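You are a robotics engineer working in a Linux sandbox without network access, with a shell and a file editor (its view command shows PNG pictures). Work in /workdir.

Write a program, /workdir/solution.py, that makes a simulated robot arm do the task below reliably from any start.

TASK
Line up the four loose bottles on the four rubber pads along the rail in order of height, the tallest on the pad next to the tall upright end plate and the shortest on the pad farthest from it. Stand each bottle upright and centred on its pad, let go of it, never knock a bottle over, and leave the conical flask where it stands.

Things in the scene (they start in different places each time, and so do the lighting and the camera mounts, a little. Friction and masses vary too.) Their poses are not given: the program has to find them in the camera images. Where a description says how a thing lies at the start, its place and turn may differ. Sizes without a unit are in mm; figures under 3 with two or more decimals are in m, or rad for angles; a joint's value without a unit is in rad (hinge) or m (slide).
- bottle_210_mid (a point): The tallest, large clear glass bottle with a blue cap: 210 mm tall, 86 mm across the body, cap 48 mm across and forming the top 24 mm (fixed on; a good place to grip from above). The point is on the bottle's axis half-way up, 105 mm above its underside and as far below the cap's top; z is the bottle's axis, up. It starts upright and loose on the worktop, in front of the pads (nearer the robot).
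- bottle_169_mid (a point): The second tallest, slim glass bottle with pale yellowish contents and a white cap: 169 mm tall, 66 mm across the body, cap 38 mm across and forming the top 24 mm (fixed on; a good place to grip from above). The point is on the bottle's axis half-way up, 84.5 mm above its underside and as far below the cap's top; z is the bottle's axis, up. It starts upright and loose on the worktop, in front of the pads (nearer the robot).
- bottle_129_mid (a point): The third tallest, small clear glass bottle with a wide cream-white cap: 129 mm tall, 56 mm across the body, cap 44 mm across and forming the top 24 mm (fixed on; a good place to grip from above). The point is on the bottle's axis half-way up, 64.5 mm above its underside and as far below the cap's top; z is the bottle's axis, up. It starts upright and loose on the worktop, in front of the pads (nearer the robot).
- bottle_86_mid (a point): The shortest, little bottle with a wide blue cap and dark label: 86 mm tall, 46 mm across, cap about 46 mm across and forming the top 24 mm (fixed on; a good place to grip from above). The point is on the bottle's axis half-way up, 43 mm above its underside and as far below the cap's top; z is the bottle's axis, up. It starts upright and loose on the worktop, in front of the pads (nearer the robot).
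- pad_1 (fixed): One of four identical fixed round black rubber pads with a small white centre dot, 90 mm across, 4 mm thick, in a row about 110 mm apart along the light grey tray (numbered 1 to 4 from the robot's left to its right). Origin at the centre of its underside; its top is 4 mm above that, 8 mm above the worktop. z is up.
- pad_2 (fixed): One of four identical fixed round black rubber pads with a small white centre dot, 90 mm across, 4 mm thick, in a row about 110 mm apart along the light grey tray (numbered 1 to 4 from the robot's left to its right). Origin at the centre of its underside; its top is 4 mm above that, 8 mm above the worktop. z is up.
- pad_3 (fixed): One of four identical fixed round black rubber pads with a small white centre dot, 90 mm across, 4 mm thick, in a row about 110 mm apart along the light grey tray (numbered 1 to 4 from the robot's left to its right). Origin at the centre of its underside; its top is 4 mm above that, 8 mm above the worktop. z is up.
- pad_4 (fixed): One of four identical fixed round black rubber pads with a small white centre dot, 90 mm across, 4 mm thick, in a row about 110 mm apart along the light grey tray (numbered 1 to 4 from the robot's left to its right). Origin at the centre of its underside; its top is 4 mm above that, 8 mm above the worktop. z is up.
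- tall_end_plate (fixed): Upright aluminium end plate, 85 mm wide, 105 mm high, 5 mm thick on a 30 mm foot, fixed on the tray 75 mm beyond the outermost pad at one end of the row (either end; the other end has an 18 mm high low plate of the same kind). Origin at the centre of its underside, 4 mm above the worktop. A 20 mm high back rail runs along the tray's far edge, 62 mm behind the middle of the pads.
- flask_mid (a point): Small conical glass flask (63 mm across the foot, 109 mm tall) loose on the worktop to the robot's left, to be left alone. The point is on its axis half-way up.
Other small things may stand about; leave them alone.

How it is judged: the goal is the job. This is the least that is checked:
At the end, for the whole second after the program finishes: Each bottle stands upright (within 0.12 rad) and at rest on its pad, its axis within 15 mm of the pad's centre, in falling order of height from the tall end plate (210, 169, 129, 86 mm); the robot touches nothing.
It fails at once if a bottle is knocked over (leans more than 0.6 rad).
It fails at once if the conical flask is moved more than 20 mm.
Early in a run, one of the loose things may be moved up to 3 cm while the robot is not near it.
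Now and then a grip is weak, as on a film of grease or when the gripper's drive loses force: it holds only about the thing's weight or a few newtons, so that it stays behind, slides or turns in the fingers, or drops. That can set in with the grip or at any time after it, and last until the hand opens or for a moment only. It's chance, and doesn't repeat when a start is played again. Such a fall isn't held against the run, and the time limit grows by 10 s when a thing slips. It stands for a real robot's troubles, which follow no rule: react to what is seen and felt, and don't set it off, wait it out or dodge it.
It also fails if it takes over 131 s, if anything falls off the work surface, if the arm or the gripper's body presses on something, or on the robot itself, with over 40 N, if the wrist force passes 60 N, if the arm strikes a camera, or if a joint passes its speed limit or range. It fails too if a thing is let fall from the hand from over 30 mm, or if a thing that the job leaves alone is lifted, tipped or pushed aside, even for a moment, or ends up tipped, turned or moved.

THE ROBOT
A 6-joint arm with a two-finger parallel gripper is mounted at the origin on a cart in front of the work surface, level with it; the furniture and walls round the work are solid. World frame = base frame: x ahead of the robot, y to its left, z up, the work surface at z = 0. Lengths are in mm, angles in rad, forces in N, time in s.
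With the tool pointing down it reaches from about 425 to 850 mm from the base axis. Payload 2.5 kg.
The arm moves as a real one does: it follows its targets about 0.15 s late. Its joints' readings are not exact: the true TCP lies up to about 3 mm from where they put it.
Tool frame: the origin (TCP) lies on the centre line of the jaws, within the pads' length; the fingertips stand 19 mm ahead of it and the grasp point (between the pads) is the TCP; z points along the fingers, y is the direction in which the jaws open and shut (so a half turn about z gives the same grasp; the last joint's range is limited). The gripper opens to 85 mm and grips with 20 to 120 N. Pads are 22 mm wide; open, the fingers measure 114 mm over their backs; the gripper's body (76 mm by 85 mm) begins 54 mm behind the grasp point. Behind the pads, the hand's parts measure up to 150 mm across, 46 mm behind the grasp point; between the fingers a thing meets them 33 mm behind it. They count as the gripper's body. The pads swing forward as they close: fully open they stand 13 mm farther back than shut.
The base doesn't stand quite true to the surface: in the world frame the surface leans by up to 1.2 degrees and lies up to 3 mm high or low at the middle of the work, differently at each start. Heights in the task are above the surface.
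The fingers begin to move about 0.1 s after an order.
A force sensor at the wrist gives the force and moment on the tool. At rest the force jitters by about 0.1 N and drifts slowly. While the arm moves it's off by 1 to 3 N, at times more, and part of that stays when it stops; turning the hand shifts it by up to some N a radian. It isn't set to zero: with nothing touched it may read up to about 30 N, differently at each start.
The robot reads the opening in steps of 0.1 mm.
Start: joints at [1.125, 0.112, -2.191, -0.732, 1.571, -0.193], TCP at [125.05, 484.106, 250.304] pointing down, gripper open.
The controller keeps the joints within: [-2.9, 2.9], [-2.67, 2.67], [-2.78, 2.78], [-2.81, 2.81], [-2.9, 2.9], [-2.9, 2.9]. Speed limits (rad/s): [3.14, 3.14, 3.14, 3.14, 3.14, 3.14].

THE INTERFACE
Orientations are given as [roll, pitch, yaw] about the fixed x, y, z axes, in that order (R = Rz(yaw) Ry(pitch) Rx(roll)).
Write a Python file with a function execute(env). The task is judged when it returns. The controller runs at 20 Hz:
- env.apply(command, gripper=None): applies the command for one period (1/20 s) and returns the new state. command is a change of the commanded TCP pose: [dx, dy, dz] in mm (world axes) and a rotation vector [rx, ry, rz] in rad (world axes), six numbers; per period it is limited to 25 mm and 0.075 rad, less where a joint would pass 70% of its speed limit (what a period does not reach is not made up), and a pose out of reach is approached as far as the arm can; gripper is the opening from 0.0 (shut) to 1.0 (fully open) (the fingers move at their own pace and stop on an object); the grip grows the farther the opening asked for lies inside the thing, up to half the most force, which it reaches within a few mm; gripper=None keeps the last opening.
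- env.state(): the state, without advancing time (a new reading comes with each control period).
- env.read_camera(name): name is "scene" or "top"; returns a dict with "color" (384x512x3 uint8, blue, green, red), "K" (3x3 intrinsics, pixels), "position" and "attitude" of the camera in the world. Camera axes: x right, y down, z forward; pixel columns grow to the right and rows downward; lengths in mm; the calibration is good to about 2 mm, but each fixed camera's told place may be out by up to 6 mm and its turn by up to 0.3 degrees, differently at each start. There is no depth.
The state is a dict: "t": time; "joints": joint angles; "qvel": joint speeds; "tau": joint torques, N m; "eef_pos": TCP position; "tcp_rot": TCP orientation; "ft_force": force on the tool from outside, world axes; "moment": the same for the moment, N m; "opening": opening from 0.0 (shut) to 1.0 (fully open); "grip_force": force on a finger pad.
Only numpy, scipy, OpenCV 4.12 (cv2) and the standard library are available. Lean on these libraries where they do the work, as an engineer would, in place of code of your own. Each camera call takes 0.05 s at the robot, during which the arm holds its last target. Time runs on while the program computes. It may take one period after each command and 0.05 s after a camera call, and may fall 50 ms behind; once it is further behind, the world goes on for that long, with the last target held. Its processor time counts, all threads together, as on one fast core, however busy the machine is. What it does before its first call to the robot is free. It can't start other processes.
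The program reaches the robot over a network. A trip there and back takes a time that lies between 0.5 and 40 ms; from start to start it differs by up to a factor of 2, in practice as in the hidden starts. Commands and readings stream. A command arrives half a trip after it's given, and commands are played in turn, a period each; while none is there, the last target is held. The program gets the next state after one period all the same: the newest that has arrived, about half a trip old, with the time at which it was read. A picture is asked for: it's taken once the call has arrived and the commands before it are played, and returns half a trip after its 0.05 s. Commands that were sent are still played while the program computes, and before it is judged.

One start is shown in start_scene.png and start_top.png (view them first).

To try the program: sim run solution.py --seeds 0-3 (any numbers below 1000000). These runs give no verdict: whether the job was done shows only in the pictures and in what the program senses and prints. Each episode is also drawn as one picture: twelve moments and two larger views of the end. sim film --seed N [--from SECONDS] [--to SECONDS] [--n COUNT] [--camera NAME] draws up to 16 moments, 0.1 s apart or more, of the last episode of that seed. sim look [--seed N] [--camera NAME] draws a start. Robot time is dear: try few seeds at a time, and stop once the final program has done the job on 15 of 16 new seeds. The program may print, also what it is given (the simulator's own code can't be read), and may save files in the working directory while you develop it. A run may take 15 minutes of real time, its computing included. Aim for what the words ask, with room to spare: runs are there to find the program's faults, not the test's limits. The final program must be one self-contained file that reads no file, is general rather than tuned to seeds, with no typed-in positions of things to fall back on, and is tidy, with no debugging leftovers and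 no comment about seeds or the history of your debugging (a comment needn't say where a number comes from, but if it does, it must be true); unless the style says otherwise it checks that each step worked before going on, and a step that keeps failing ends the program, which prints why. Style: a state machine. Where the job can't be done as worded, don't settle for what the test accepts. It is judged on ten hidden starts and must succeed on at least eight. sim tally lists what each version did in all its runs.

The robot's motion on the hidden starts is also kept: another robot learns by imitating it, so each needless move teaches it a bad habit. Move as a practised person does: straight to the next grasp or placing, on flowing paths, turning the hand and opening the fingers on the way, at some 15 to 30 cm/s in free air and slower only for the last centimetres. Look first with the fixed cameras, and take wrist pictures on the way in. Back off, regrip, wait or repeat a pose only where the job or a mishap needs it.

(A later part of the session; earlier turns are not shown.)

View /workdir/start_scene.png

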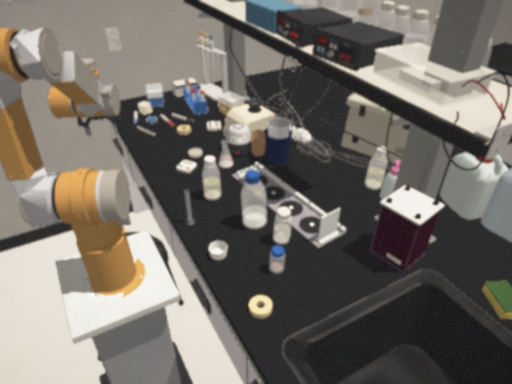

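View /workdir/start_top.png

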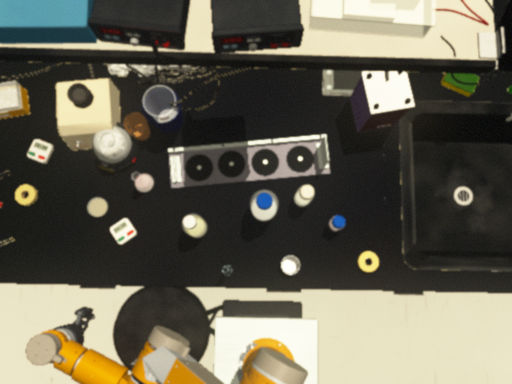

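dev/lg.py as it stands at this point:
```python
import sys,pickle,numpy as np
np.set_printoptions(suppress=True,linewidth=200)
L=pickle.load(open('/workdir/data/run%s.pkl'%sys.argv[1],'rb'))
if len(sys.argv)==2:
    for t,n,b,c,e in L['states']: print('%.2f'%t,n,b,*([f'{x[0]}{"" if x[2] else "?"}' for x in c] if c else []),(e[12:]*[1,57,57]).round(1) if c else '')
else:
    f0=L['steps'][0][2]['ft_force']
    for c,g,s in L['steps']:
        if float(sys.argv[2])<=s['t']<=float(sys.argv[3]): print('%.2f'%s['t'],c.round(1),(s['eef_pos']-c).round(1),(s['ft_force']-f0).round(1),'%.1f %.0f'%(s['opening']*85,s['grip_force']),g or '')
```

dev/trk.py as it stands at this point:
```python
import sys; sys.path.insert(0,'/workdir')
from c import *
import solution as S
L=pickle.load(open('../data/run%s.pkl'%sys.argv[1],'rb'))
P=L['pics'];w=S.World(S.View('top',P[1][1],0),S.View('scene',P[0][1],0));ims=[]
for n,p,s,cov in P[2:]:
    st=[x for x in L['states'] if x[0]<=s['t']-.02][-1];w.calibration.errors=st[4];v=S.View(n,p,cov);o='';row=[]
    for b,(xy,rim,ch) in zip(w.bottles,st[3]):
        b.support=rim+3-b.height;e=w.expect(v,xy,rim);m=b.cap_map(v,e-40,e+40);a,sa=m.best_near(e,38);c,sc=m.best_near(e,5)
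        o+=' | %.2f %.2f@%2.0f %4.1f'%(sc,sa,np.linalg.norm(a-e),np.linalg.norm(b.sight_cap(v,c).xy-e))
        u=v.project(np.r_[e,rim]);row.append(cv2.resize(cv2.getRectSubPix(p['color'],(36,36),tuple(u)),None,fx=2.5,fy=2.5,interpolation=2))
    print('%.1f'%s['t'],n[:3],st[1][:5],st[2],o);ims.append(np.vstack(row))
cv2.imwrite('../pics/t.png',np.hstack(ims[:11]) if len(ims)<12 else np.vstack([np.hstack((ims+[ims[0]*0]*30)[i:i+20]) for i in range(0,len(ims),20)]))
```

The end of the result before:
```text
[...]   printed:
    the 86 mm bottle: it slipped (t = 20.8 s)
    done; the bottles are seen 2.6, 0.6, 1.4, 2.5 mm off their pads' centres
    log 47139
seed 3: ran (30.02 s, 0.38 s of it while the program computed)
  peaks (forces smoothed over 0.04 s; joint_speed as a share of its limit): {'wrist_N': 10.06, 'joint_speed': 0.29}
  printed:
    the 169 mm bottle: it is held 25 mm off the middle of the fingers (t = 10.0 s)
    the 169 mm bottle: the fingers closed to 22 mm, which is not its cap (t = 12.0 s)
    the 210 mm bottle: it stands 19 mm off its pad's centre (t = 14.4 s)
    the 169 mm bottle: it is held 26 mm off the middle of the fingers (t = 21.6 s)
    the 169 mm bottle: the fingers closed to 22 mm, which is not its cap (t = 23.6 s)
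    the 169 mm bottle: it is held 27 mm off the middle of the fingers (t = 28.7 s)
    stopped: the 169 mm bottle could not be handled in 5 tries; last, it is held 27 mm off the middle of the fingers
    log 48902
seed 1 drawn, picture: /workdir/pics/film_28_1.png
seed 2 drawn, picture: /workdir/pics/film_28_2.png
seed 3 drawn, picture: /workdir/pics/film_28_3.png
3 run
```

```bash
cd /workdir/dev; python3 lg.py 21583 | cut -c1-140; python3 lg.py 48902| cut -c1-140; python3 trk.py 48902 | head -30; python3 lg.py 47139 20.2 22.2
```

View /workdir/pics/t.png

View /workdir/pics/film_28_3.png

```text
0.00 survey None 
0.13 choose None [501.8  30.4] [ 457.3 -143.7] [462.3 239.7] [ 425.3 -360.1] [ 0.5 -0.6 -0. ]
0.13 reach 210 [501.8  30.4] [ 457.3 -143.7] [462.3 239.7] [ 425.3 -360.1] [ 0.5 -0.6 -0. ]
3.68 grip 210 [503.4  29. ] [ 458.9 -145.1] [464.  238.3] [ 426.9 -361.5] [ 0.6 -0.6 -0. ]
4.62 regrip 210 [488.4  15.9] [ 458.9 -145.4] [464.6 238.6] [ 426.8 -361.9] [ 0.6 -0.6 -0. ]
5.12 grip 210 [488.4  15.9] [ 458.9 -145.4] [464.6 238.6] [ 426.8 -361.9] [ 0.6 -0.6 -0. ]
5.66 carry 210 [488.3  15.7] [ 458.8 -145.4] [464.7 238.2] [ 426.9 -361.9] [ 0.7 -0.6 -0. ]
8.06 release 210 [488.3  15.7] [ 458.8 -145.4] [464.7 238.2] [ 426.9 -361.9] [ 0.7 -0.6 -0. ]
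8.35 choose 210 [664.3 177.2]? [ 458.6 -145.2] [464.2 238.7] [ 426.4 -361.5] [ 0.6 -0.6 -0. ]
8.35 reach 169 [664.3 177.2]? [ 458.6 -145.2] [464.2 238.7] [ 426.4 -361.5] [ 0.6 -0.6 -0. ]
11.12 grip 169 [664.3 177.2]? [ 458.6 -145.2] [464.2 238.7] [ 426.4 -361.5] [ 0.6 -0.6 -0. ]
11.71 carry 169 [661.6 169.5] [ 458.9 -145.3] [464.  238.8] [ 427.4 -361.7] [ 0.7 -0.6 -0. ]
14.56 release 169 [661.6 169.5] [ 458.9 -145.3] [464.  238.8] [ 427.4 -361.7] [ 0.7 -0.6 -0. ]
14.84 choose 169 [661.6 169.7] [653.4  64.9]? [464.2 238.9] [ 427.  -361.8] [ 0.6 -0.6 -0. ]
14.84 reach 129 [661.6 169.7] [653.4  64.9]? [464.2 238.9] [ 427.  -361.8] [ 0.6 -0.6 -0. ]
17.37 grip 129 [661.6 169.7] [653.4  64.9]? [464.2 238.9] [ 427.  -361.8] [ 0.6 -0.6 -0. ]
17.90 carry 129 [661.6 170.1] [651.4  57.3] [464.2 239.2] [ 427.1 -361.6] [ 0.6 -0.6 -0. ]
20.95 release 129 [661.6 170.1] [651.4  57.3] [464.2 239.2] [ 427.1 -361.6] [ 0.6 -0.6 -0. ]
21.24 choose 129 [661.5 170.3] [649.4  62. ] [640.4 -36.7]? [ 427.3 -361.9] [ 0.6 -0.6 -0. ]
21.24 reach 86 [661.5 170.3] [649.4  62. ] [640.4 -36.7]? [ 427.3 -361.9] [ 0.6 -0.6 -0. ]
24.06 grip 86 [661.5 170.3] [649.4  62. ] [640.4 -36.7]? [ 427.3 -361.9] [ 0.6 -0.6 -0. ]
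24.60 carry 86 [661.8 169.8] [651.6  57.4] [639.7 -41.5] [ 427.5 -362.1] [ 0.7 -0.6 -0. ]
27.50 release 86 [661.8 169.8] [651.6  57.4] [639.7 -41.5] [ 427.5 -362.1] [ 0.7 -0.6 -0. ]
27.79 choose 86 [661.6 169.9] [651.6  57.4] [638.8 -41.1] [ 626.1 -149.1]? [ 0.6 -0.6 -0. ]
27.79 finish 86 [661.6 169.9] [651.6  57.4] [638.8 -41.1] [ 626.1 -149.1]? [ 0.6 -0.6 -0. ]
28.61 choose 86 [661.6 169.9] [651.4  56.8] [638.8 -41.1] [ 622.7 -154.7] [ 0.6 -0.6 -0. ]
28.61 finish 86 [661.6 169.9] [651.4  56.8] [638.8 -41.1] [ 622.7 -154.7] [ 0.6 -0.6 -0. ]
0.00 survey None 
0.13 choose None [462.3  15.5] [ 464.5 -204.8] [485.7 203.4] [495.9 -92.3] [-0.4  0.6 -0.1]
0.13 reach 210 [462.3  15.5] [ 464.5 -204.8] [485.7 203.4] [495.9 -92.3] [-0.4  0.6 -0.1]
3.62 grip 210 [464.4  18.3] [ 466.7 -202. ] [487.8 206.4] [498.2 -89.4] [-0.8  0.5 -0. ]
4.17 carry 210 [464.4  18.8] [ 466.5 -201.7] [487.9 206.9] [498.1 -88.9] [-0.8  0.5  0. ]
6.87 release 210 [464.4  18.8] [ 466.5 -201.7] [487.9 206.9] [498.1 -88.9] [-0.8  0.5  0. ]
7.16 choose 210 [ 631.  -179.9]? [ 466.5 -201.2] [487.6 207.5] [490.  -86.9] [-0.9  0.5  0. ]
7.16 reach 169 [ 631.  -179.9]? [ 466.5 -201.2] [487.6 207.5] [490.  -86.9] [-0.9  0.5  0. ]
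9.43 grip 169 [ 631.  -179.9]? [ 466.5 -201.2] [487.6 207.5] [490.  -86.9] [-0.9  0.5  0. ]
10.27 regrip 169 [ 610.  -177.1] [ 483.6 -179.6] [487.7 207.3] [497.3 -88.7] [-0.9  0.5  0. ]
10.87 grip 169 [ 610.  -177.1] [ 483.6 -179.6] [487.7 207.3] [497.3 -88.7] [-0.9  0.5  0. ]
12.01 let_go 169 [ 610.1 -176.8] [ 475.4 -213.7] [487.8 207.6] [498.1 -88.1] [-0.9  0.5  0.1]
12.36 stand_back 169 [ 610.1 -176.8] [ 484.  -179.7]? [487.8 207.6] [498.1 -88.1] [-0.9  0.5  0.1]
14.45 choose 169 [ 610.4 -177.1] [ 467.7 -201.5] [488.  207.2] [498.2 -88.4] [-1.1  0.6  0.1]
14.45 reach 210 [ 610.4 -177.1] [ 467.7 -201.5] [488.  207.2] [498.2 -88.4] [-1.1  0.6  0.1]
16.62 grip 210 [ 610.4 -177.1] [ 467.7 -201.5] [488.  207.2] [498.2 -88.4] [-1.1  0.6  0.1]
17.17 carry 210 [ 610.4 -177. ] [ 468.8 -201.8] [472.3 205.3] [498.2 -88.4] [-1.1  0.6  0.1]
18.42 release 210 [ 610.4 -177. ] [ 468.8 -201.8] [472.3 205.3] [498.2 -88.4] [-1.1  0.6  0.1]
18.70 choose 210 [ 630.7 -178.6]? [ 468.8 -201.8] [487.9 207.3] [498.2 -88.4] [-1.1  0.6  0.1]
18.70 reach 169 [ 630.7 -178.6]? [ 468.8 -201.8] [487.9 207.3] [498.2 -88.4] [-1.1  0.6  0.1]
20.98 grip 169 [ 630.7 -178.6]? [ 468.8 -201.8] [487.9 207.3] [498.2 -88.4] [-1.1  0.6  0.1]
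21.82 regrip 169 [ 633.2 -178.8] [ 485.7 -178.9] [487.7 207.6] [497.9 -88.3] [-1.1  0.6  0.1]
22.42 grip 169 [ 633.2 -178.8] [ 485.7 -178.9] [487.7 207.6] [497.9 -88.3] [-1.1  0.6  0.1]
23.56 let_go 169 [ 632.9 -178.5] [ 477.7 -212.1] [487.9 207.4] [498.1 -88. ] [-1.1  0.6  0.1]
23.91 stand_back 169 [ 632.9 -178.5] [ 485.7 -178.9]? [487.9 207.4] [498.1 -88. ] [-1.1  0.6  0.1]
25.90 choose 169 [ 633.  -179.3] [ 468.5 -202.2] [487.8 207.7] [498.6 -88.4] [-1.2  0.6  0.2]
25.90 reach 169 [ 633.  -179.3] [ 468.5 -202.2] [487.8 207.7] [498.6 -88.4] [-1.2  0.6  0.2]
28.07 grip 169 [ 633.  -179.3] [ 468.5 -202.2] [487.8 207.7] [498.6 -88.4] [-1.2  0.6  0.2]
2.3 sce reach 210  | 0.78 0.78@ 2  1.8 | 0.77 0.77@ 4  2.2 | 0.73 0.73@ 4  2.3 | 0.73 0.73@ 5  5.1
3.0 sce reach 210  | 0.75 0.75@ 2  2.3 | 0.77 0.77@ 4  2.1 | 0.62 0.62@ 6  6.2 | 0.74 0.74@ 5  5.2
3.2 top reach 210  | -0.00 0.00@53  7.1 | 0.84 0.84@ 0  0.2 | 0.78 0.78@ 2  0.3 | 0.88 0.88@ 0  0.6
3.9 top grip 210  | -0.00 -0.00@53  7.1 | 0.84 0.84@ 0  0.3 | 0.78 0.78@ 2  0.1 | 0.88 0.88@ 0  0.3
4.2 sce grip 210  | 0.69 0.70@ 8  5.8 | 0.77 0.77@ 4  2.3 | 0.48 0.61@18  2.5 | 0.74 0.74@ 5  6.8
7.0 sce relea 210  | 0.00 -0.00@53 10.3 | 0.77 0.77@ 4  1.9 | 0.73 0.73@ 4  2.5 | 0.62 0.62@ 5  8.1
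7.1 top relea 210  | -0.00 -0.00@53  5.4 | 0.00 0.50@35  7.4 | 0.78 0.78@ 2  0.3 | 0.41 0.41@ 3  2.6
8.0 sce reach 169  | 0.19 0.75@21  6.8 | 0.77 0.77@ 4  1.8 | 0.73 0.73@ 4  2.4 | 0.67 0.67@ 2  2.7
9.7 top grip 169  | 0.29 0.84@20 14.2 | 0.00 0.35@38  4.8 | 0.78 0.78@ 2  0.2 | 0.85 0.88@ 8  7.6
10.0 sce grip 169  | 0.26 0.79@21 15.7 | 0.00 0.71@29  5.7 | -0.00 0.00@53  7.2 | 0.34 0.40@18  3.6
11.1 top grip 169  | 0.85 0.85@ 0  0.1 | 0.00 0.34@12  2.4 | 0.78 0.78@ 2  0.1 | 0.88 0.88@ 0  1.0
12.0 sce grip 169  | 0.79 0.79@ 4  3.9 | 0.00 0.68@39  7.5 | 0.00 -0.00@53 10.2 | 0.75 0.75@ 4  2.9
14.4 sce stand 169  | 0.79 0.79@ 2  3.0 | 0.45 0.77@29  5.2 | 0.73 0.73@ 4  2.0 | 0.74 0.74@ 5  4.9
14.4 top stand 169  | 0.85 0.85@ 0  0.2 | 0.19 0.84@27 15.9 | 0.79 0.79@ 2  0.5 | 0.88 0.88@ 0  0.3
15.3 sce reach 210  | 0.79 0.79@ 2  3.7 | 0.82 0.82@ 0  1.7 | 0.73 0.73@ 4  3.0 | 0.74 0.74@ 5  4.1
16.9 top grip 210  | -0.00 -0.00@53  7.1 | 0.82 0.82@ 4  1.2 | 0.78 0.78@ 2  0.3 | 0.53 0.53@ 2  2.1
17.2 sce grip 210  | 0.64 0.64@ 2  2.2 | 0.77 0.77@ 0  1.2 | 0.46 0.67@15 13.5 | 0.66 0.66@ 6  4.8
18.5 sce relea 210  | 0.25 0.62@23  8.0 | 0.78 0.78@ 2  2.1 | 0.63 0.73@15 10.9 | 0.65 0.65@ 5  6.0
18.6 top relea 210  | 0.00 -0.00@53  7.1 | 0.00 0.50@39  6.5 | 0.61 0.79@18  8.3 | 0.39 0.39@ 2  2.3
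19.5 sce reach 169  | 0.75 0.75@ 4  3.5 | 0.78 0.78@ 2  1.7 | 0.73 0.73@ 4  2.7 | 0.68 0.68@ 5  6.4
21.2 top grip 169  | 0.86 0.86@ 2  2.5 | 0.00 0.33@15  4.9 | 0.78 0.78@ 2  0.2 | 0.88 0.88@ 0  0.4
21.6 sce grip 169  | 0.79 0.79@ 4  6.2 | 0.00 0.70@29  7.4 | -0.00 0.00@53  5.5 | 0.00 0.42@23  3.9
22.7 top grip 169  | 0.86 0.86@ 0  0.4 | 0.00 0.35@13  4.0 | 0.78 0.78@ 2  0.3 | 0.88 0.88@ 0  0.3
23.6 sce grip 169  | 0.79 0.79@ 2  5.3 | 0.00 0.69@39  8.1 | 0.00 -0.00@53 12.4 | 0.75 0.75@ 2  3.4
25.8 sce stand 169  | 0.79 0.79@ 3  3.8 | 0.45 0.77@31  7.5 | 0.73 0.73@ 4  2.4 | 0.75 0.75@ 5  4.1
25.9 top stand 169  | 0.86 0.86@ 0  0.7 | 0.00 0.84@31 16.4 | 0.79 0.79@ 2  0.3 | 0.88 0.88@ 0  0.5
26.8 sce reach 169  | 0.79 0.79@ 6  5.9 | 0.77 0.77@ 0  1.4 | 0.68 0.72@10 10.6 | 0.74 0.74@ 5  5.2
28.3 top grip 169  | 0.86 0.86@ 0  0.8 | 0.00 0.34@23  4.6 | 0.78 0.78@ 2  0.4 | 0.89 0.89@ 0  0.6
28.7 sce grip 169  | 0.78 0.78@ 5  5.9 | 0.00 0.70@32  7.0 | -0.00 0.00@53  5.6 | 0.00 0.41@22  2.4
20.22 [ 399.2 -135.7   73.7] [-0.1  0.   0.2] [-0.9 -0.5  0. ] 58.7 0 
20.27 [ 399.2 -135.7   73.7] [-0.   0.   0.2] [-0.9 -0.3 -0.1] 51.4 0 
20.32 [ 399.2 -135.7   73.7] [ 0.  -0.1  0.3] [-3.9 -1.5  5.4] 43.8 10 
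20.37 [ 399.2 -135.7   73.7] [ 0.7 -0.4  0.9] [-0.5 -0.2  3.5] 41.4 60 
20.42 [ 399.2 -135.7   73.7] [ 0.7 -0.5  0.9] [-1.3 -0.3  2.9] 41.4 60 
20.54 [ 399.2 -135.7   75.1] [ 0.7 -0.5 -0.6] [-1.  -0.3  4. ] 41.3 62 
20.59 [ 399.2 -135.7   78.1] [ 0.4 -0.4 -3.9] [-0.8 -0.6  0.3] 42.8 22 
20.64 [ 399.2 -135.7   82.9] [ 0.1 -0.1 -9. ] [-0.5 -0.2  0.1] 43.5 8 
20.69 [ 399.2 -135.7   87.7] [ -0.3   0.  -13.2] [-0.2 -0.2 -1.6] 43.6 6 
20.74 [ 399.4 -135.7   91.2] [ -0.7   0.2 -14.1] [-0.5 -0.1 -0.7] 43.6 3 
20.79 [ 399.6 -135.7   93. ] [ -0.6   0.1 -11.8] [-0.9  0.6  1. ] 41.9 3 
20.84 [ 399.6 -135.7   90.8] [ 0.1 -0.2 -4.7] [-0.6 -0.2  1. ] 38.5 4 
20.89 [ 399.6 -135.7   88.5] [ 0.3 -0.5  1.1] [-1.2 -1.2 -0.1] 38.0 5 
20.94 [ 399.6 -135.7   86.3] [ 0.9 -0.7  5.3] [-0.7 -0.7  1.1] 37.8 6 
20.99 [ 399.6 -135.7   84. ] [ 0.5 -0.7  6.8] [-0.6 -0.6  0.8] 37.8 7 
21.04 [ 399.6 -135.7   81.8] [ 0.3 -0.4  7.4] [-0.7  0.2  2.2] 37.8 9 
21.09 [ 399.6 -135.7   79.5] [ 0.1 -0.5  7.6] [-0.5 -0.8  2.2] 37.8 12 
21.14 [ 399.6 -135.7   77.3] [-0.1 -0.1  7.4] [-1.5 -0.2  6.1] 38.6 7 
21.19 [ 399.6 -135.7   84.1] [ 0.1 -0.2 -1.5] [-1.3  0.2  6.8] 40.5 6 
21.24 [ 399.6 -135.7   84.1] [-0.3 -0.2 -4.1] [-1.  -0.2  4. ] 42.7 6 1.0
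21.29 [ 399.6 -135.7   84.1] [-1.6  0.5 -5.2] [-1.8 -0.1 -1.1] 43.1 7 1.0
21.34 [ 399.6 -135.7   84.1] [-0.7  0.4 -3.3] [-0.3  0.   0.4] 45.5 0 1.0
21.39 [ 399.6 -135.7   84.1] [-0.3 -0.2 -1.6] [-1.  -0.9  0.2] 52.6 0 1.0
21.44 [ 399.6 -135.7   84.1] [ 0.  -0.1 -0.7] [-0.6 -0.2  0. ] 59.8 0 1.0
21.49 [ 399.6 -135.7   85.5] [ 0.1 -0.4 -1.6] [-0.7 -0.9 -0. ] 66.9 0 
21.54 [ 399.6 -135.7   88.4] [ 0.  -0.2 -4.5] [-0.7 -0.2 -0.2] 73.8 0 
21.59 [ 399.6 -135.7   93.1] [-0.2 -0.3 -8.8] [-1.  -1.  -0.4] 80.4 0 
21.64 [ 399.6 -135.7   99.3] [ -0.4  -0.  -14. ] [-1.2 -0.3 -0.7] 84.7 0 
21.69 [ 399.6 -135.7  107.3] [ -0.7   0.1 -19.4] [-1.4 -0.8 -0.2] 85.0 0 
21.74 [ 399.6 -135.7  116.4] [ -0.8   0.1 -24.4] [-0.9 -0.4 -0.2] 85.0 0 
21.79 [ 399.7 -134.9  124.3] [ -1.   -0.6 -26.5] [-1.  -1.1 -1.4] 85.0 0 
21.84 [ 400.3 -132.8  130.7] [ -1.7  -2.6 -25.7] [ 0.3 -1.6 -0.9] 85.0 0 
21.89 [ 401.1 -129.4  136. ] [ -2.7  -5.6 -22.9] [-0.2 -2.2  0.9] 85.0 0 
21.94 [ 402.3 -124.7  140.4] [ -3.3  -9.6 -19.2] [-0.9 -2.1  0.8] 85.0 0 
21.99 [ 403.8 -118.3  143.9] [ -4.1 -14.2 -15.7] [-0.1 -1.9  0.2] 85.0 0 
22.04 [ 405.9 -110.   146.7] [ -5.4 -19.3 -12.6] [-0.9 -1.5  1.1] 85.0 0 
22.09 [ 408.3 -100.2  149.9] [ -6.8 -24.6 -11.2] [-0.4 -2.1  1. ] 85.0 0 
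22.14 [411.1 -88.9 153.9] [ -8.2 -29.8 -11.3] [-1.2 -1.9  1.7] 85.0 0 
22.19 [414.1 -76.5 158.4] [ -9.6 -34.5 -12.8] [-0.9 -1.6  0.7] 85.0 0
```

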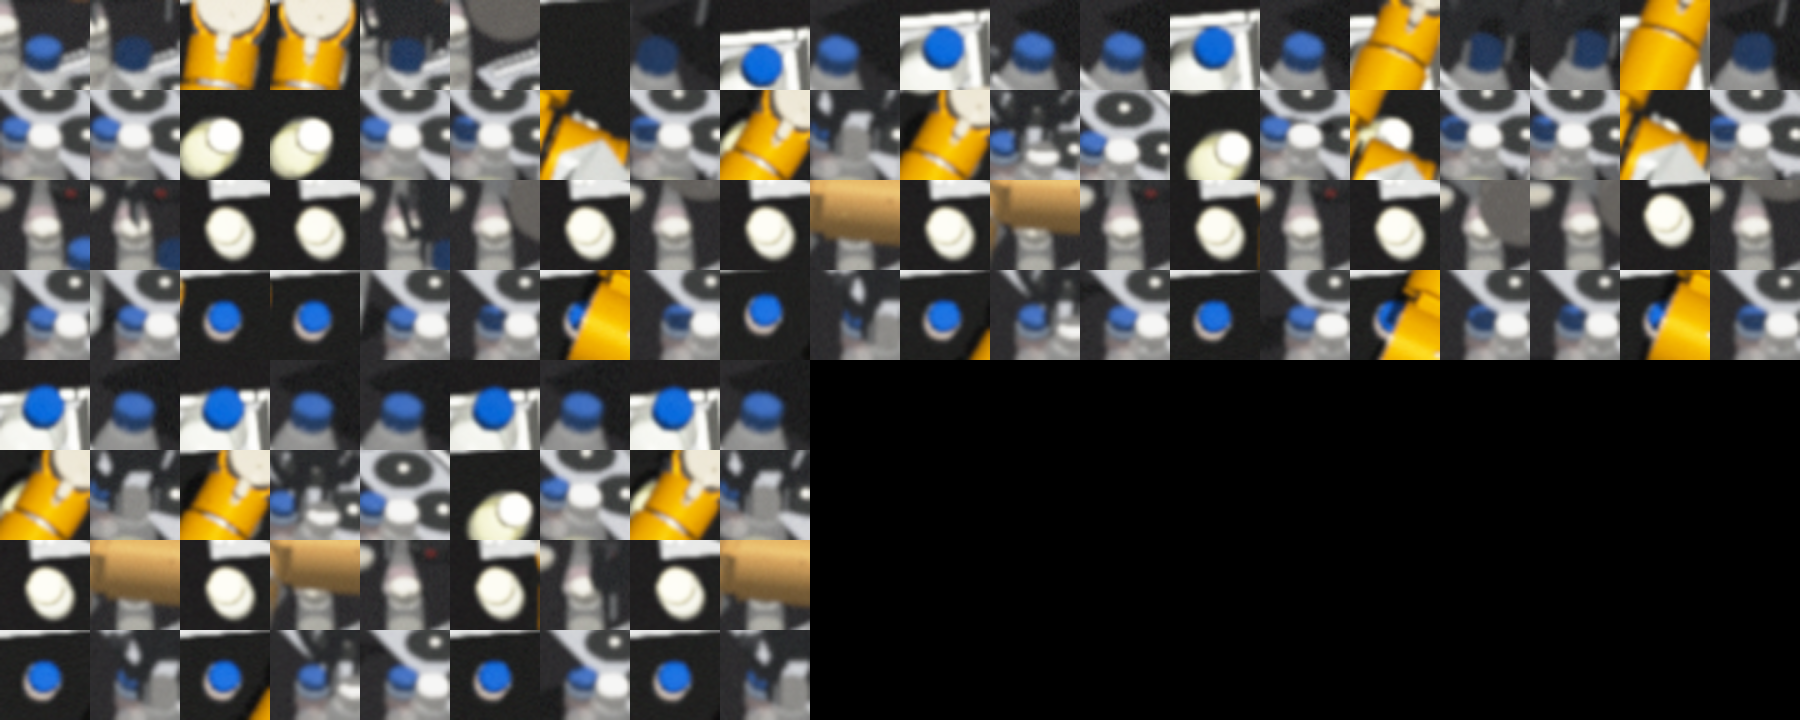

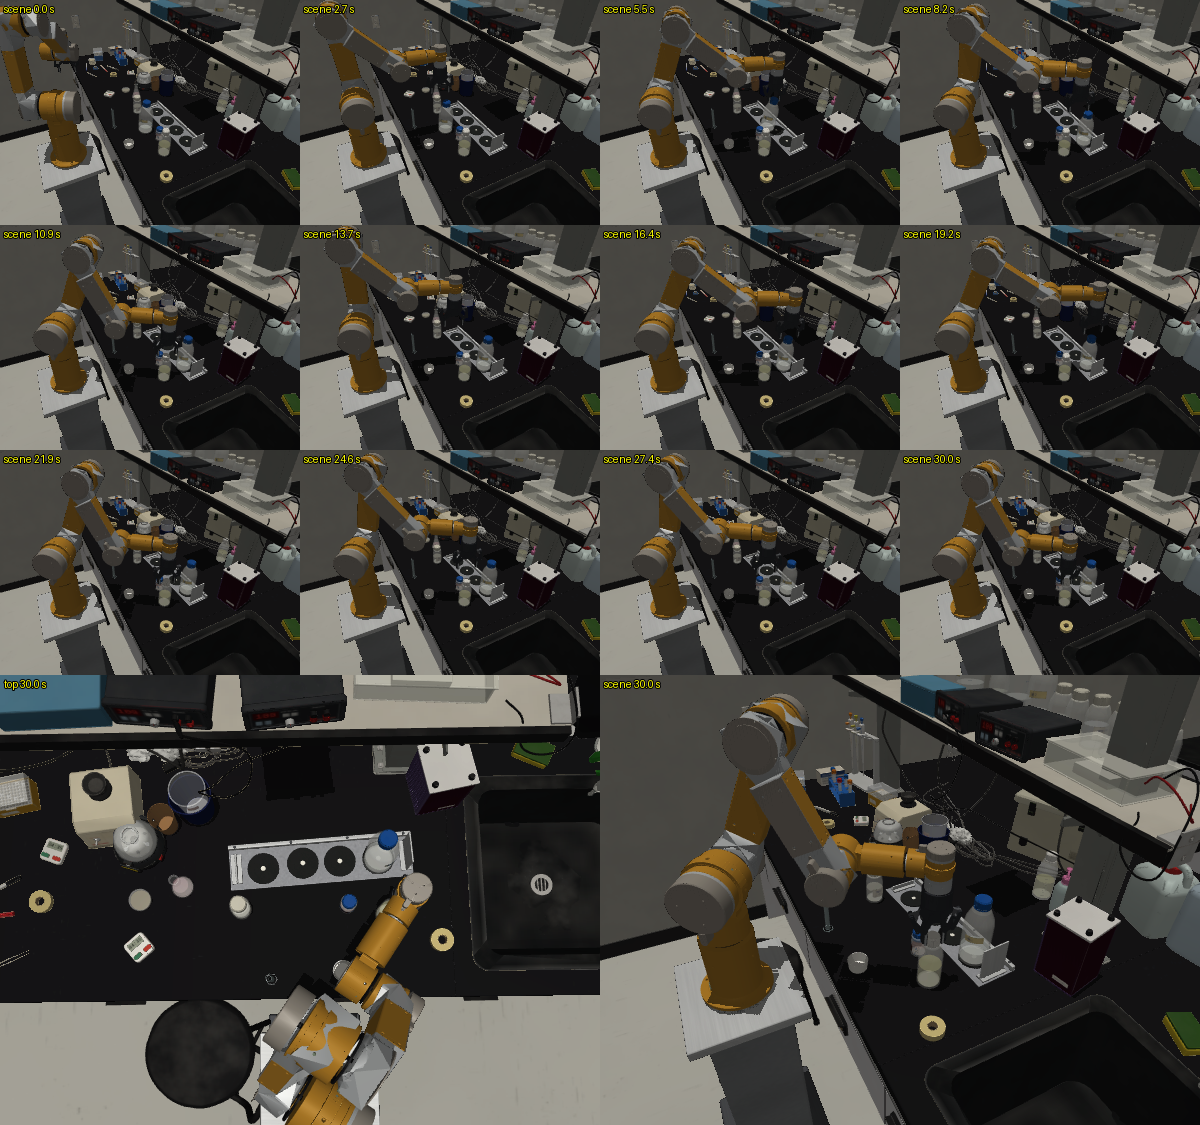

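```bash
cd /workdir/dev; python3 trk.py 21583; python3 lg.py 48902 6.7 8.0;  python3 lg.py 21583 5.3 6.1; python3 lg.py 21583 7.8 8.6; python3 lg.py 21583 11.1 12.0; python3 lg.py 21583 14.2 15
```

View /workdir/pics/film_28_1.png

```text
2.3 sce reach 210  | 0.78 0.78@ 6  4.9 | 0.75 0.75@ 2  2.5 | 0.65 0.65@ 2  1.2 | 0.82 0.82@ 0  1.8
3.1 sce reach 210  | 0.75 0.75@ 6  4.8 | 0.76 0.76@ 2  2.5 | 0.65 0.65@ 2  1.8 | 0.82 0.82@ 0  2.1
3.3 top reach 210  | -0.00 0.00@53  7.9 | 0.82 0.82@ 0  0.3 | 0.79 0.79@ 2  0.6 | 0.89 0.89@ 0  0.4
4.0 top grip 210  | 0.00 -0.00@53  7.1 | 0.81 0.81@ 0  0.3 | 0.80 0.80@ 2  0.7 | 0.89 0.89@ 0  0.5
4.3 sce grip 210  | 0.47 0.75@20 16.0 | 0.76 0.76@ 0  1.7 | 0.65 0.65@ 2  1.6 | 0.82 0.82@ 0  2.1
5.4 top grip 210  | -0.00 0.00@53  4.3 | 0.82 0.82@ 0  0.1 | 0.80 0.80@ 2  0.3 | 0.89 0.89@ 0  0.2
5.7 sce grip 210  | 0.64 0.64@ 2  0.4 | 0.76 0.76@ 0  1.5 | 0.65 0.65@ 2  1.6 | 0.82 0.82@ 2  2.3
8.2 sce relea 210  | -0.00 -0.00@53  4.7 | 0.82 0.82@ 0  0.8 | 0.00 0.53@35  1.8 | 0.82 0.82@ 2  2.6
8.2 top relea 210  | -0.00 0.00@53  5.6 | 0.81 0.81@ 0  0.1 | 0.00 0.45@ 8  7.1 | 0.89 0.89@ 0  0.6
9.9 sce reach 169  | 0.00 0.10@38  8.5 | 0.82 0.82@ 0  1.0 | 0.65 0.65@ 2  1.8 | 0.82 0.82@ 4  2.5
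11.4 top grip 169  | 0.82 0.86@ 8  8.3 | 0.00 0.40@36  7.6 | 0.80 0.80@ 2  0.1 | 0.89 0.89@ 0  0.7
11.7 sce grip 169  | -0.00 -0.00@53  7.0 | 0.00 0.00@53  6.4 | -0.00 0.00@53 13.3 | 0.82 0.82@ 4  2.8
14.7 sce relea 169  | 0.44 0.44@ 6 10.1 | -0.00 0.00@53  6.2 | 0.64 0.64@ 2  0.8 | 0.82 0.82@ 2  2.6
14.7 top relea 169  | 0.86 0.86@ 0  0.2 | -0.00 -0.00@53  9.9 | 0.80 0.80@ 2  0.2 | 0.89 0.89@ 0  0.5
16.0 sce reach 129  | 0.56 0.56@ 2  4.9 | 0.77 0.78@ 8  8.3 | 0.64 0.64@ 4  2.5 | 0.82 0.82@ 2  2.8
17.6 top grip 129  | 0.86 0.86@ 0  0.2 | 0.71 0.71@ 5  4.3 | -0.00 0.35@41 13.4 | 0.89 0.89@ 0  0.3
17.9 sce grip 129  | 0.73 0.73@ 8  6.9 | 0.77 0.78@ 8  8.1 | 0.00 0.30@18 11.1 | 0.82 0.82@ 2  3.0
21.1 sce relea 129  | -0.00 -0.00@53  7.1 | 0.72 0.72@ 6  6.2 | 0.00 -0.00@53 13.7 | 0.82 0.82@ 2  2.5
21.1 top relea 129  | 0.86 0.86@ 0  0.1 | 0.71 0.71@ 6  3.8 | 0.00 -0.00@53  7.4 | 0.89 0.89@ 0  0.5
22.8 sce reach 86  | 0.73 0.73@ 6  7.4 | 0.00 -0.00@53  5.7 | 0.00 0.19@53  4.1 | 0.82 0.82@ 2  2.4
24.3 top grip 86  | 0.87 0.87@ 0  0.6 | 0.71 0.71@ 5  3.5 | 0.66 0.66@ 4  2.6 | -0.00 -0.00@53  6.9
24.6 sce grip 86  | 0.73 0.73@ 6  6.9 | 0.77 0.77@ 4  5.1 | 0.77 0.77@ 5  4.9 | 0.77 0.77@ 0  0.3
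27.6 sce relea 86  | 0.73 0.73@ 6  7.1 | 0.00 0.27@34  9.8 | 0.77 0.77@ 0  0.7 | -0.00 0.00@53  9.8
27.7 top relea 86  | 0.86 0.86@ 0  0.2 | 0.71 0.71@ 6  3.7 | 0.65 0.65@ 2  2.8 | 0.00 -0.00@53  8.2
28.6 sce finis 86  | -0.00 -0.00@53  7.1 | 0.78 0.78@ 0  0.3 | 0.00 0.28@29  4.2 | 0.69 0.69@ 7  6.8
6.72 [ 629.7 -179.2  207.9] [0.1 0.3 3.6] [-0.1  0.2 -5.3] 47.2 56 
6.77 [ 629.7 -179.2  206.8] [0.2 0.2 3.6] [-0.6  0.9 -2.5] 47.2 57 
6.82 [ 629.7 -179.2  205.7] [ 0.6 -0.2  4.6] [-2.3  0.5  0.4] 47.2 60 
6.87 [ 629.7 -179.2  209.8] [ 1.  -0.5  0.4] [-4.2  1.3  5.5] 47.2 64 
6.92 [ 629.7 -179.2  209.8] [ 1.3 -0.7  0.3] [-5.   1.5  9.5] 47.2 66 1.0
7.11 [ 629.7 -179.2  209.8] [ 0.2 -0.1 -1. ] [-0.8  0.2 -0.6] 63.7 0 1.0
7.16 [ 629.7 -179.2  209.8] [ 0.2 -0.  -0.7] [-0.5 -0.1 -0.2] 70.8 0 1.0
7.21 [ 629.7 -179.2  211.2] [ 0.1  0.1 -2.1] [-0.3  0.2 -0.3] 77.5 0 
7.26 [ 629.7 -179.2  214.3] [ 0.   0.1 -5. ] [-0.1 -0.2 -0.2] 83.8 0 
7.31 [ 629.7 -179.2  219.1] [-0.2  0.1 -9.5] [-0.1 -0.2 -0.8] 85.0 0 
7.36 [ 629.7 -179.2  225.7] [ -0.4   0.1 -14.7] [-0.3 -0.2 -1. ] 85.0 0 
7.41 [ 629.7 -179.2  234.1] [ -0.6   0.1 -20. ] [-0.1 -0.1 -1.6] 85.0 0 
7.46 [ 629.6 -179.2  242.8] [ -0.5   0.1 -23.9] [-0.4  0.  -1.1] 85.0 0 
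7.51 [ 628.4 -179.4  249.8] [  0.9   0.2 -24.1] [ 1.  -0.1 -1.3] 85.0 0 
7.56 [ 625.9 -179.7  254.9] [  3.7   0.4 -21.1] [ 0.8 -0.7 -0.8] 85.0 0 
7.61 [ 622.2 -180.2  258.7] [  7.3   0.7 -16.4] [-0.3  0.1  0.6] 85.0 0 
7.66 [ 617.2 -180.9  261.2] [ 11.4   1.1 -11.4] [-0.3 -0.7  0.4] 85.0 0 
7.71 [ 610.4 -181.8  262.5] [15.9  1.6 -7.1] [ 0.3 -0.2  0.2] 85.0 0 
7.76 [ 601.8 -183.   262.6] [21.   2.1 -2.8] [ 0.2 -0.2  0.6] 85.0 0 
7.81 [ 591.4 -184.4  262.6] [26.1  2.8 -0.3] [ 0.4 -1.7  1.4] 85.0 0 
7.86 [ 579.4 -186.   262.5] [30.8  3.8  0.3] [ 0.  -1.1  0.5] 85.0 0 
7.91 [ 558.8 -188.8  262.5] [42.4  5.6  0.3] [-0.2  0.1  0.4] 85.0 0 
5.32 [488.4  15.9 201.2] [ 0.2  0.2 -0.1] [-1.9 -0.6 -0.1] 75.2 0 0.3764705882352941
5.44 [488.4  15.9 201.2] [ 0.4 -0.2  0.4] [-0.8 -1.4  1.2] 57.5 1 
5.49 [488.4  15.9 201.2] [ 0.5 -0.2  0.5] [-0.7 -1.   1. ] 50.1 1 
5.54 [488.4  15.9 201.2] [ 0.9 -0.3  1.2] [-1.4 -2.1  1.7] 45.6 60 
5.59 [488.4  15.9 201.2] [ 0.9 -0.3  1.1] [-1.5 -1.5  2.6] 45.6 60 
5.71 [488.4  15.9 202.7] [ 0.8 -0.3 -0.3] [-1.8 -1.6  4.7] 45.6 60 
5.76 [488.4  15.9 205.7] [ 0.8 -0.3 -3.4] [-1.5 -1.4  4.1] 45.6 60 
5.81 [488.4  15.9 210.6] [ 0.4 -0.4 -8.2] [ 0.4 -2.1  1. ] 45.6 60 
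5.86 [488.4  15.9 217.2] [ -1.    0.  -14.8] [-0.3 -1.6 -2.1] 45.6 60 
5.91 [489.2  16.  224.5] [ -3.9   0.7 -21.7] [-2.7  0.8 -8.6] 45.6 60 
5.96 [491.3  16.2 230.2] [ -7.2   0.5 -24.2] [-4.  -0.8 -9. ] 45.6 60 
6.01 [494.6  16.8 234.3] [ -9.7  -0.3 -21.9] [-3.2 -1.  -6.3] 45.6 60 
6.06 [499.1  17.9 237.1] [-12.1  -1.4 -17.5] [-1.8 -1.1 -4.4] 45.6 60 
7.81 [661.8 177.2 210.8] [-0.6 -0.4  3.6] [-3.8  0.3 -5.7] 44.5 68 
7.86 [661.8 177.2 209.6] [-0.1 -0.2  3.8] [-3.7  0.2 -6.1] 44.5 68 
7.91 [661.8 177.2 208.5] [ 0.4 -0.2  4.2] [-3.3 -0.1 -5.4] 44.5 68 
7.96 [661.8 177.2 207.4] [ 1.  -0.1  5.2] [-3.6  0.1 -2.7] 44.5 68 
8.01 [661.8 177.2 206.3] [ 1.5 -0.   6.3] [-5.1 -0.2  2.2] 44.5 69 
8.06 [661.8 177.2 212.1] [ 2.1 -0.   0.5] [-6.2 -0.1  5.9] 44.5 69 
8.11 [661.8 177.2 212.1] [2.4 0.  0.5] [-6.1 -0.7  9.5] 44.5 70 1.0
8.30 [661.8 177.2 212.1] [ 0.5 -0.2 -0.6] [-3.7  0.2  0.1] 61.2 0 1.0
8.35 [661.8 177.2 212.1] [ 0.5 -0.1 -0.1] [-3.4 -0.   0. ] 68.3 0 1.0
8.40 [661.8 177.2 213.5] [ 0.3  0.1 -1.6] [-3.2  0.2 -0.1] 75.2 0 
8.45 [661.8 177.2 216.5] [ 0.2 -0.  -4.7] [-3.1  0.1 -0.5] 81.7 0 
8.50 [661.8 177.2 221.3] [-0.2 -0.1 -9.4] [-3.1  0.1 -0.6] 84.9 0 
8.55 [661.8 177.2 227.8] [ -0.8  -0.1 -15.1] [-3.6  0.5 -1.2] 85.0 0 
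8.60 [661.8 177.2 236. ] [ -1.   -0.2 -20.6] [-3.9  0.8 -2. ] 85.0 0 
11.12 [ 458.6 -145.2  160.7] [ 0.4 -0.1  7.2] [-2.8  0.   0.4] 85.0 0 
11.17 [ 458.6 -145.2  160.7] [ 0.3 -0.1  4.8] [-3.  -0.1  0.1] 85.0 0 0.25882352941176473
11.22 [ 458.6 -145.2  160.7] [0.2 0.  2.5] [-2.9  0.4  0.2] 85.0 0 0.25882352941176473
11.27 [ 458.6 -145.2  160.7] [-0.1  0.1  0.8] [-2.9 -0.  -0.4] 81.6 0 0.25882352941176473
11.32 [ 458.6 -145.2  160.7] [-0.1  0.2  0.2] [-3.   0.5 -0. ] 75.2 0 0.25882352941176473
11.43 [ 458.6 -145.2  160.7] [ 0.2 -0.   0.4] [-3.1 -0.   0.1] 58.7 0 
11.48 [ 458.6 -145.2  160.7] [ 0.2 -0.1  0.4] [-3.  -0.   0.2] 51.4 0 
11.53 [ 458.6 -145.2  160.7] [0.4 0.2 0.4] [-3.1  1.9  2.2] 43.8 1 
11.58 [ 458.6 -145.2  160.7] [0.9 0.1 1.1] [-1.3  2.5 -0.1] 37.4 57 
11.63 [ 458.6 -145.2  160.7] [ 0.6 -0.4  0.9] [-3.6 -0.1  2.2] 37.3 57 
11.76 [ 458.6 -145.2  162.1] [ 0.7 -0.3 -0.5] [-3.2  0.8  4.6] 37.3 58 
11.81 [ 458.6 -145.2  165.1] [ 0.7 -0.3 -3.5] [-3.4  0.9  4.4] 37.3 58 
11.86 [ 458.6 -145.2  169.8] [ 0.5 -0.3 -8.2] [-2.3  0.1  4.7] 37.3 58 
11.91 [ 458.6 -145.2  176.3] [ -0.7  -0.1 -14.5] [-1.8 -1.3 -0.2] 37.3 57 
11.96 [ 459.1 -144.6  183.6] [ -3.2   0.7 -21.4] [-2.7  0.3 -6.1] 37.2 57 
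14.21 [651.8  64.4 168.7] [ 0.5 -0.4  4.6] [-0.8 -0.6 -3.5] 37.2 57 
14.26 [651.8  64.4 167.6] [ 0.6 -0.3  4.4] [-0.9 -0.8 -3.4] 37.2 57 
14.31 [651.8  64.4 166.5] [ 0.3 -0.2  3.9] [-1.  -0.5 -4.2] 37.2 57 
14.36 [651.8  64.4 165.4] [ 0.2 -0.2  3.6] [-1.3 -0.5 -4.1] 37.2 57 
14.41 [651.8  64.4 164.3] [ 0.1 -0.1  3.5] [-1.1 -0.2 -4.2] 37.2 57 
14.46 [651.8  64.4 163.2] [ 0.2 -0.1  3.6] [-1.1  0.1 -4.5] 37.2 57 
14.51 [651.8  64.4 162.1] [ 0.5 -0.   4.1] [-2.5  0.3  0.1] 37.2 59 
14.56 [651.8  64.4 165.8] [1.1 0.2 0.5] [-4.3  0.6  5.1] 37.2 60 
14.61 [651.8  64.4 165.8] [1.6 0.5 0.5] [-5.   0.8  8.6] 37.2 62 1.0
14.79 [651.8  64.4 165.8] [ 0.6  0.1 -0.5] [-0.4 -0.7  0.2] 52.8 0 1.0
14.84 [651.8  64.4 165.8] [ 0.6  0.3 -0.1] [-0.7 -0.1  0.5] 60.2 0 1.0
14.89 [651.8  64.4 167.1] [ 0.5  0.2 -1.6] [-0.6 -0.6  0. ] 67.3 0 
14.94 [651.8  64.4 170.2] [ 0.3  0.1 -4.6] [-0.9 -0.6 -0.1] 74.1 0 
14.99 [651.8  64.4 174.9] [-0.1  0.3 -9.1] [-0.7 -0.3  0. ] 80.7 0
```

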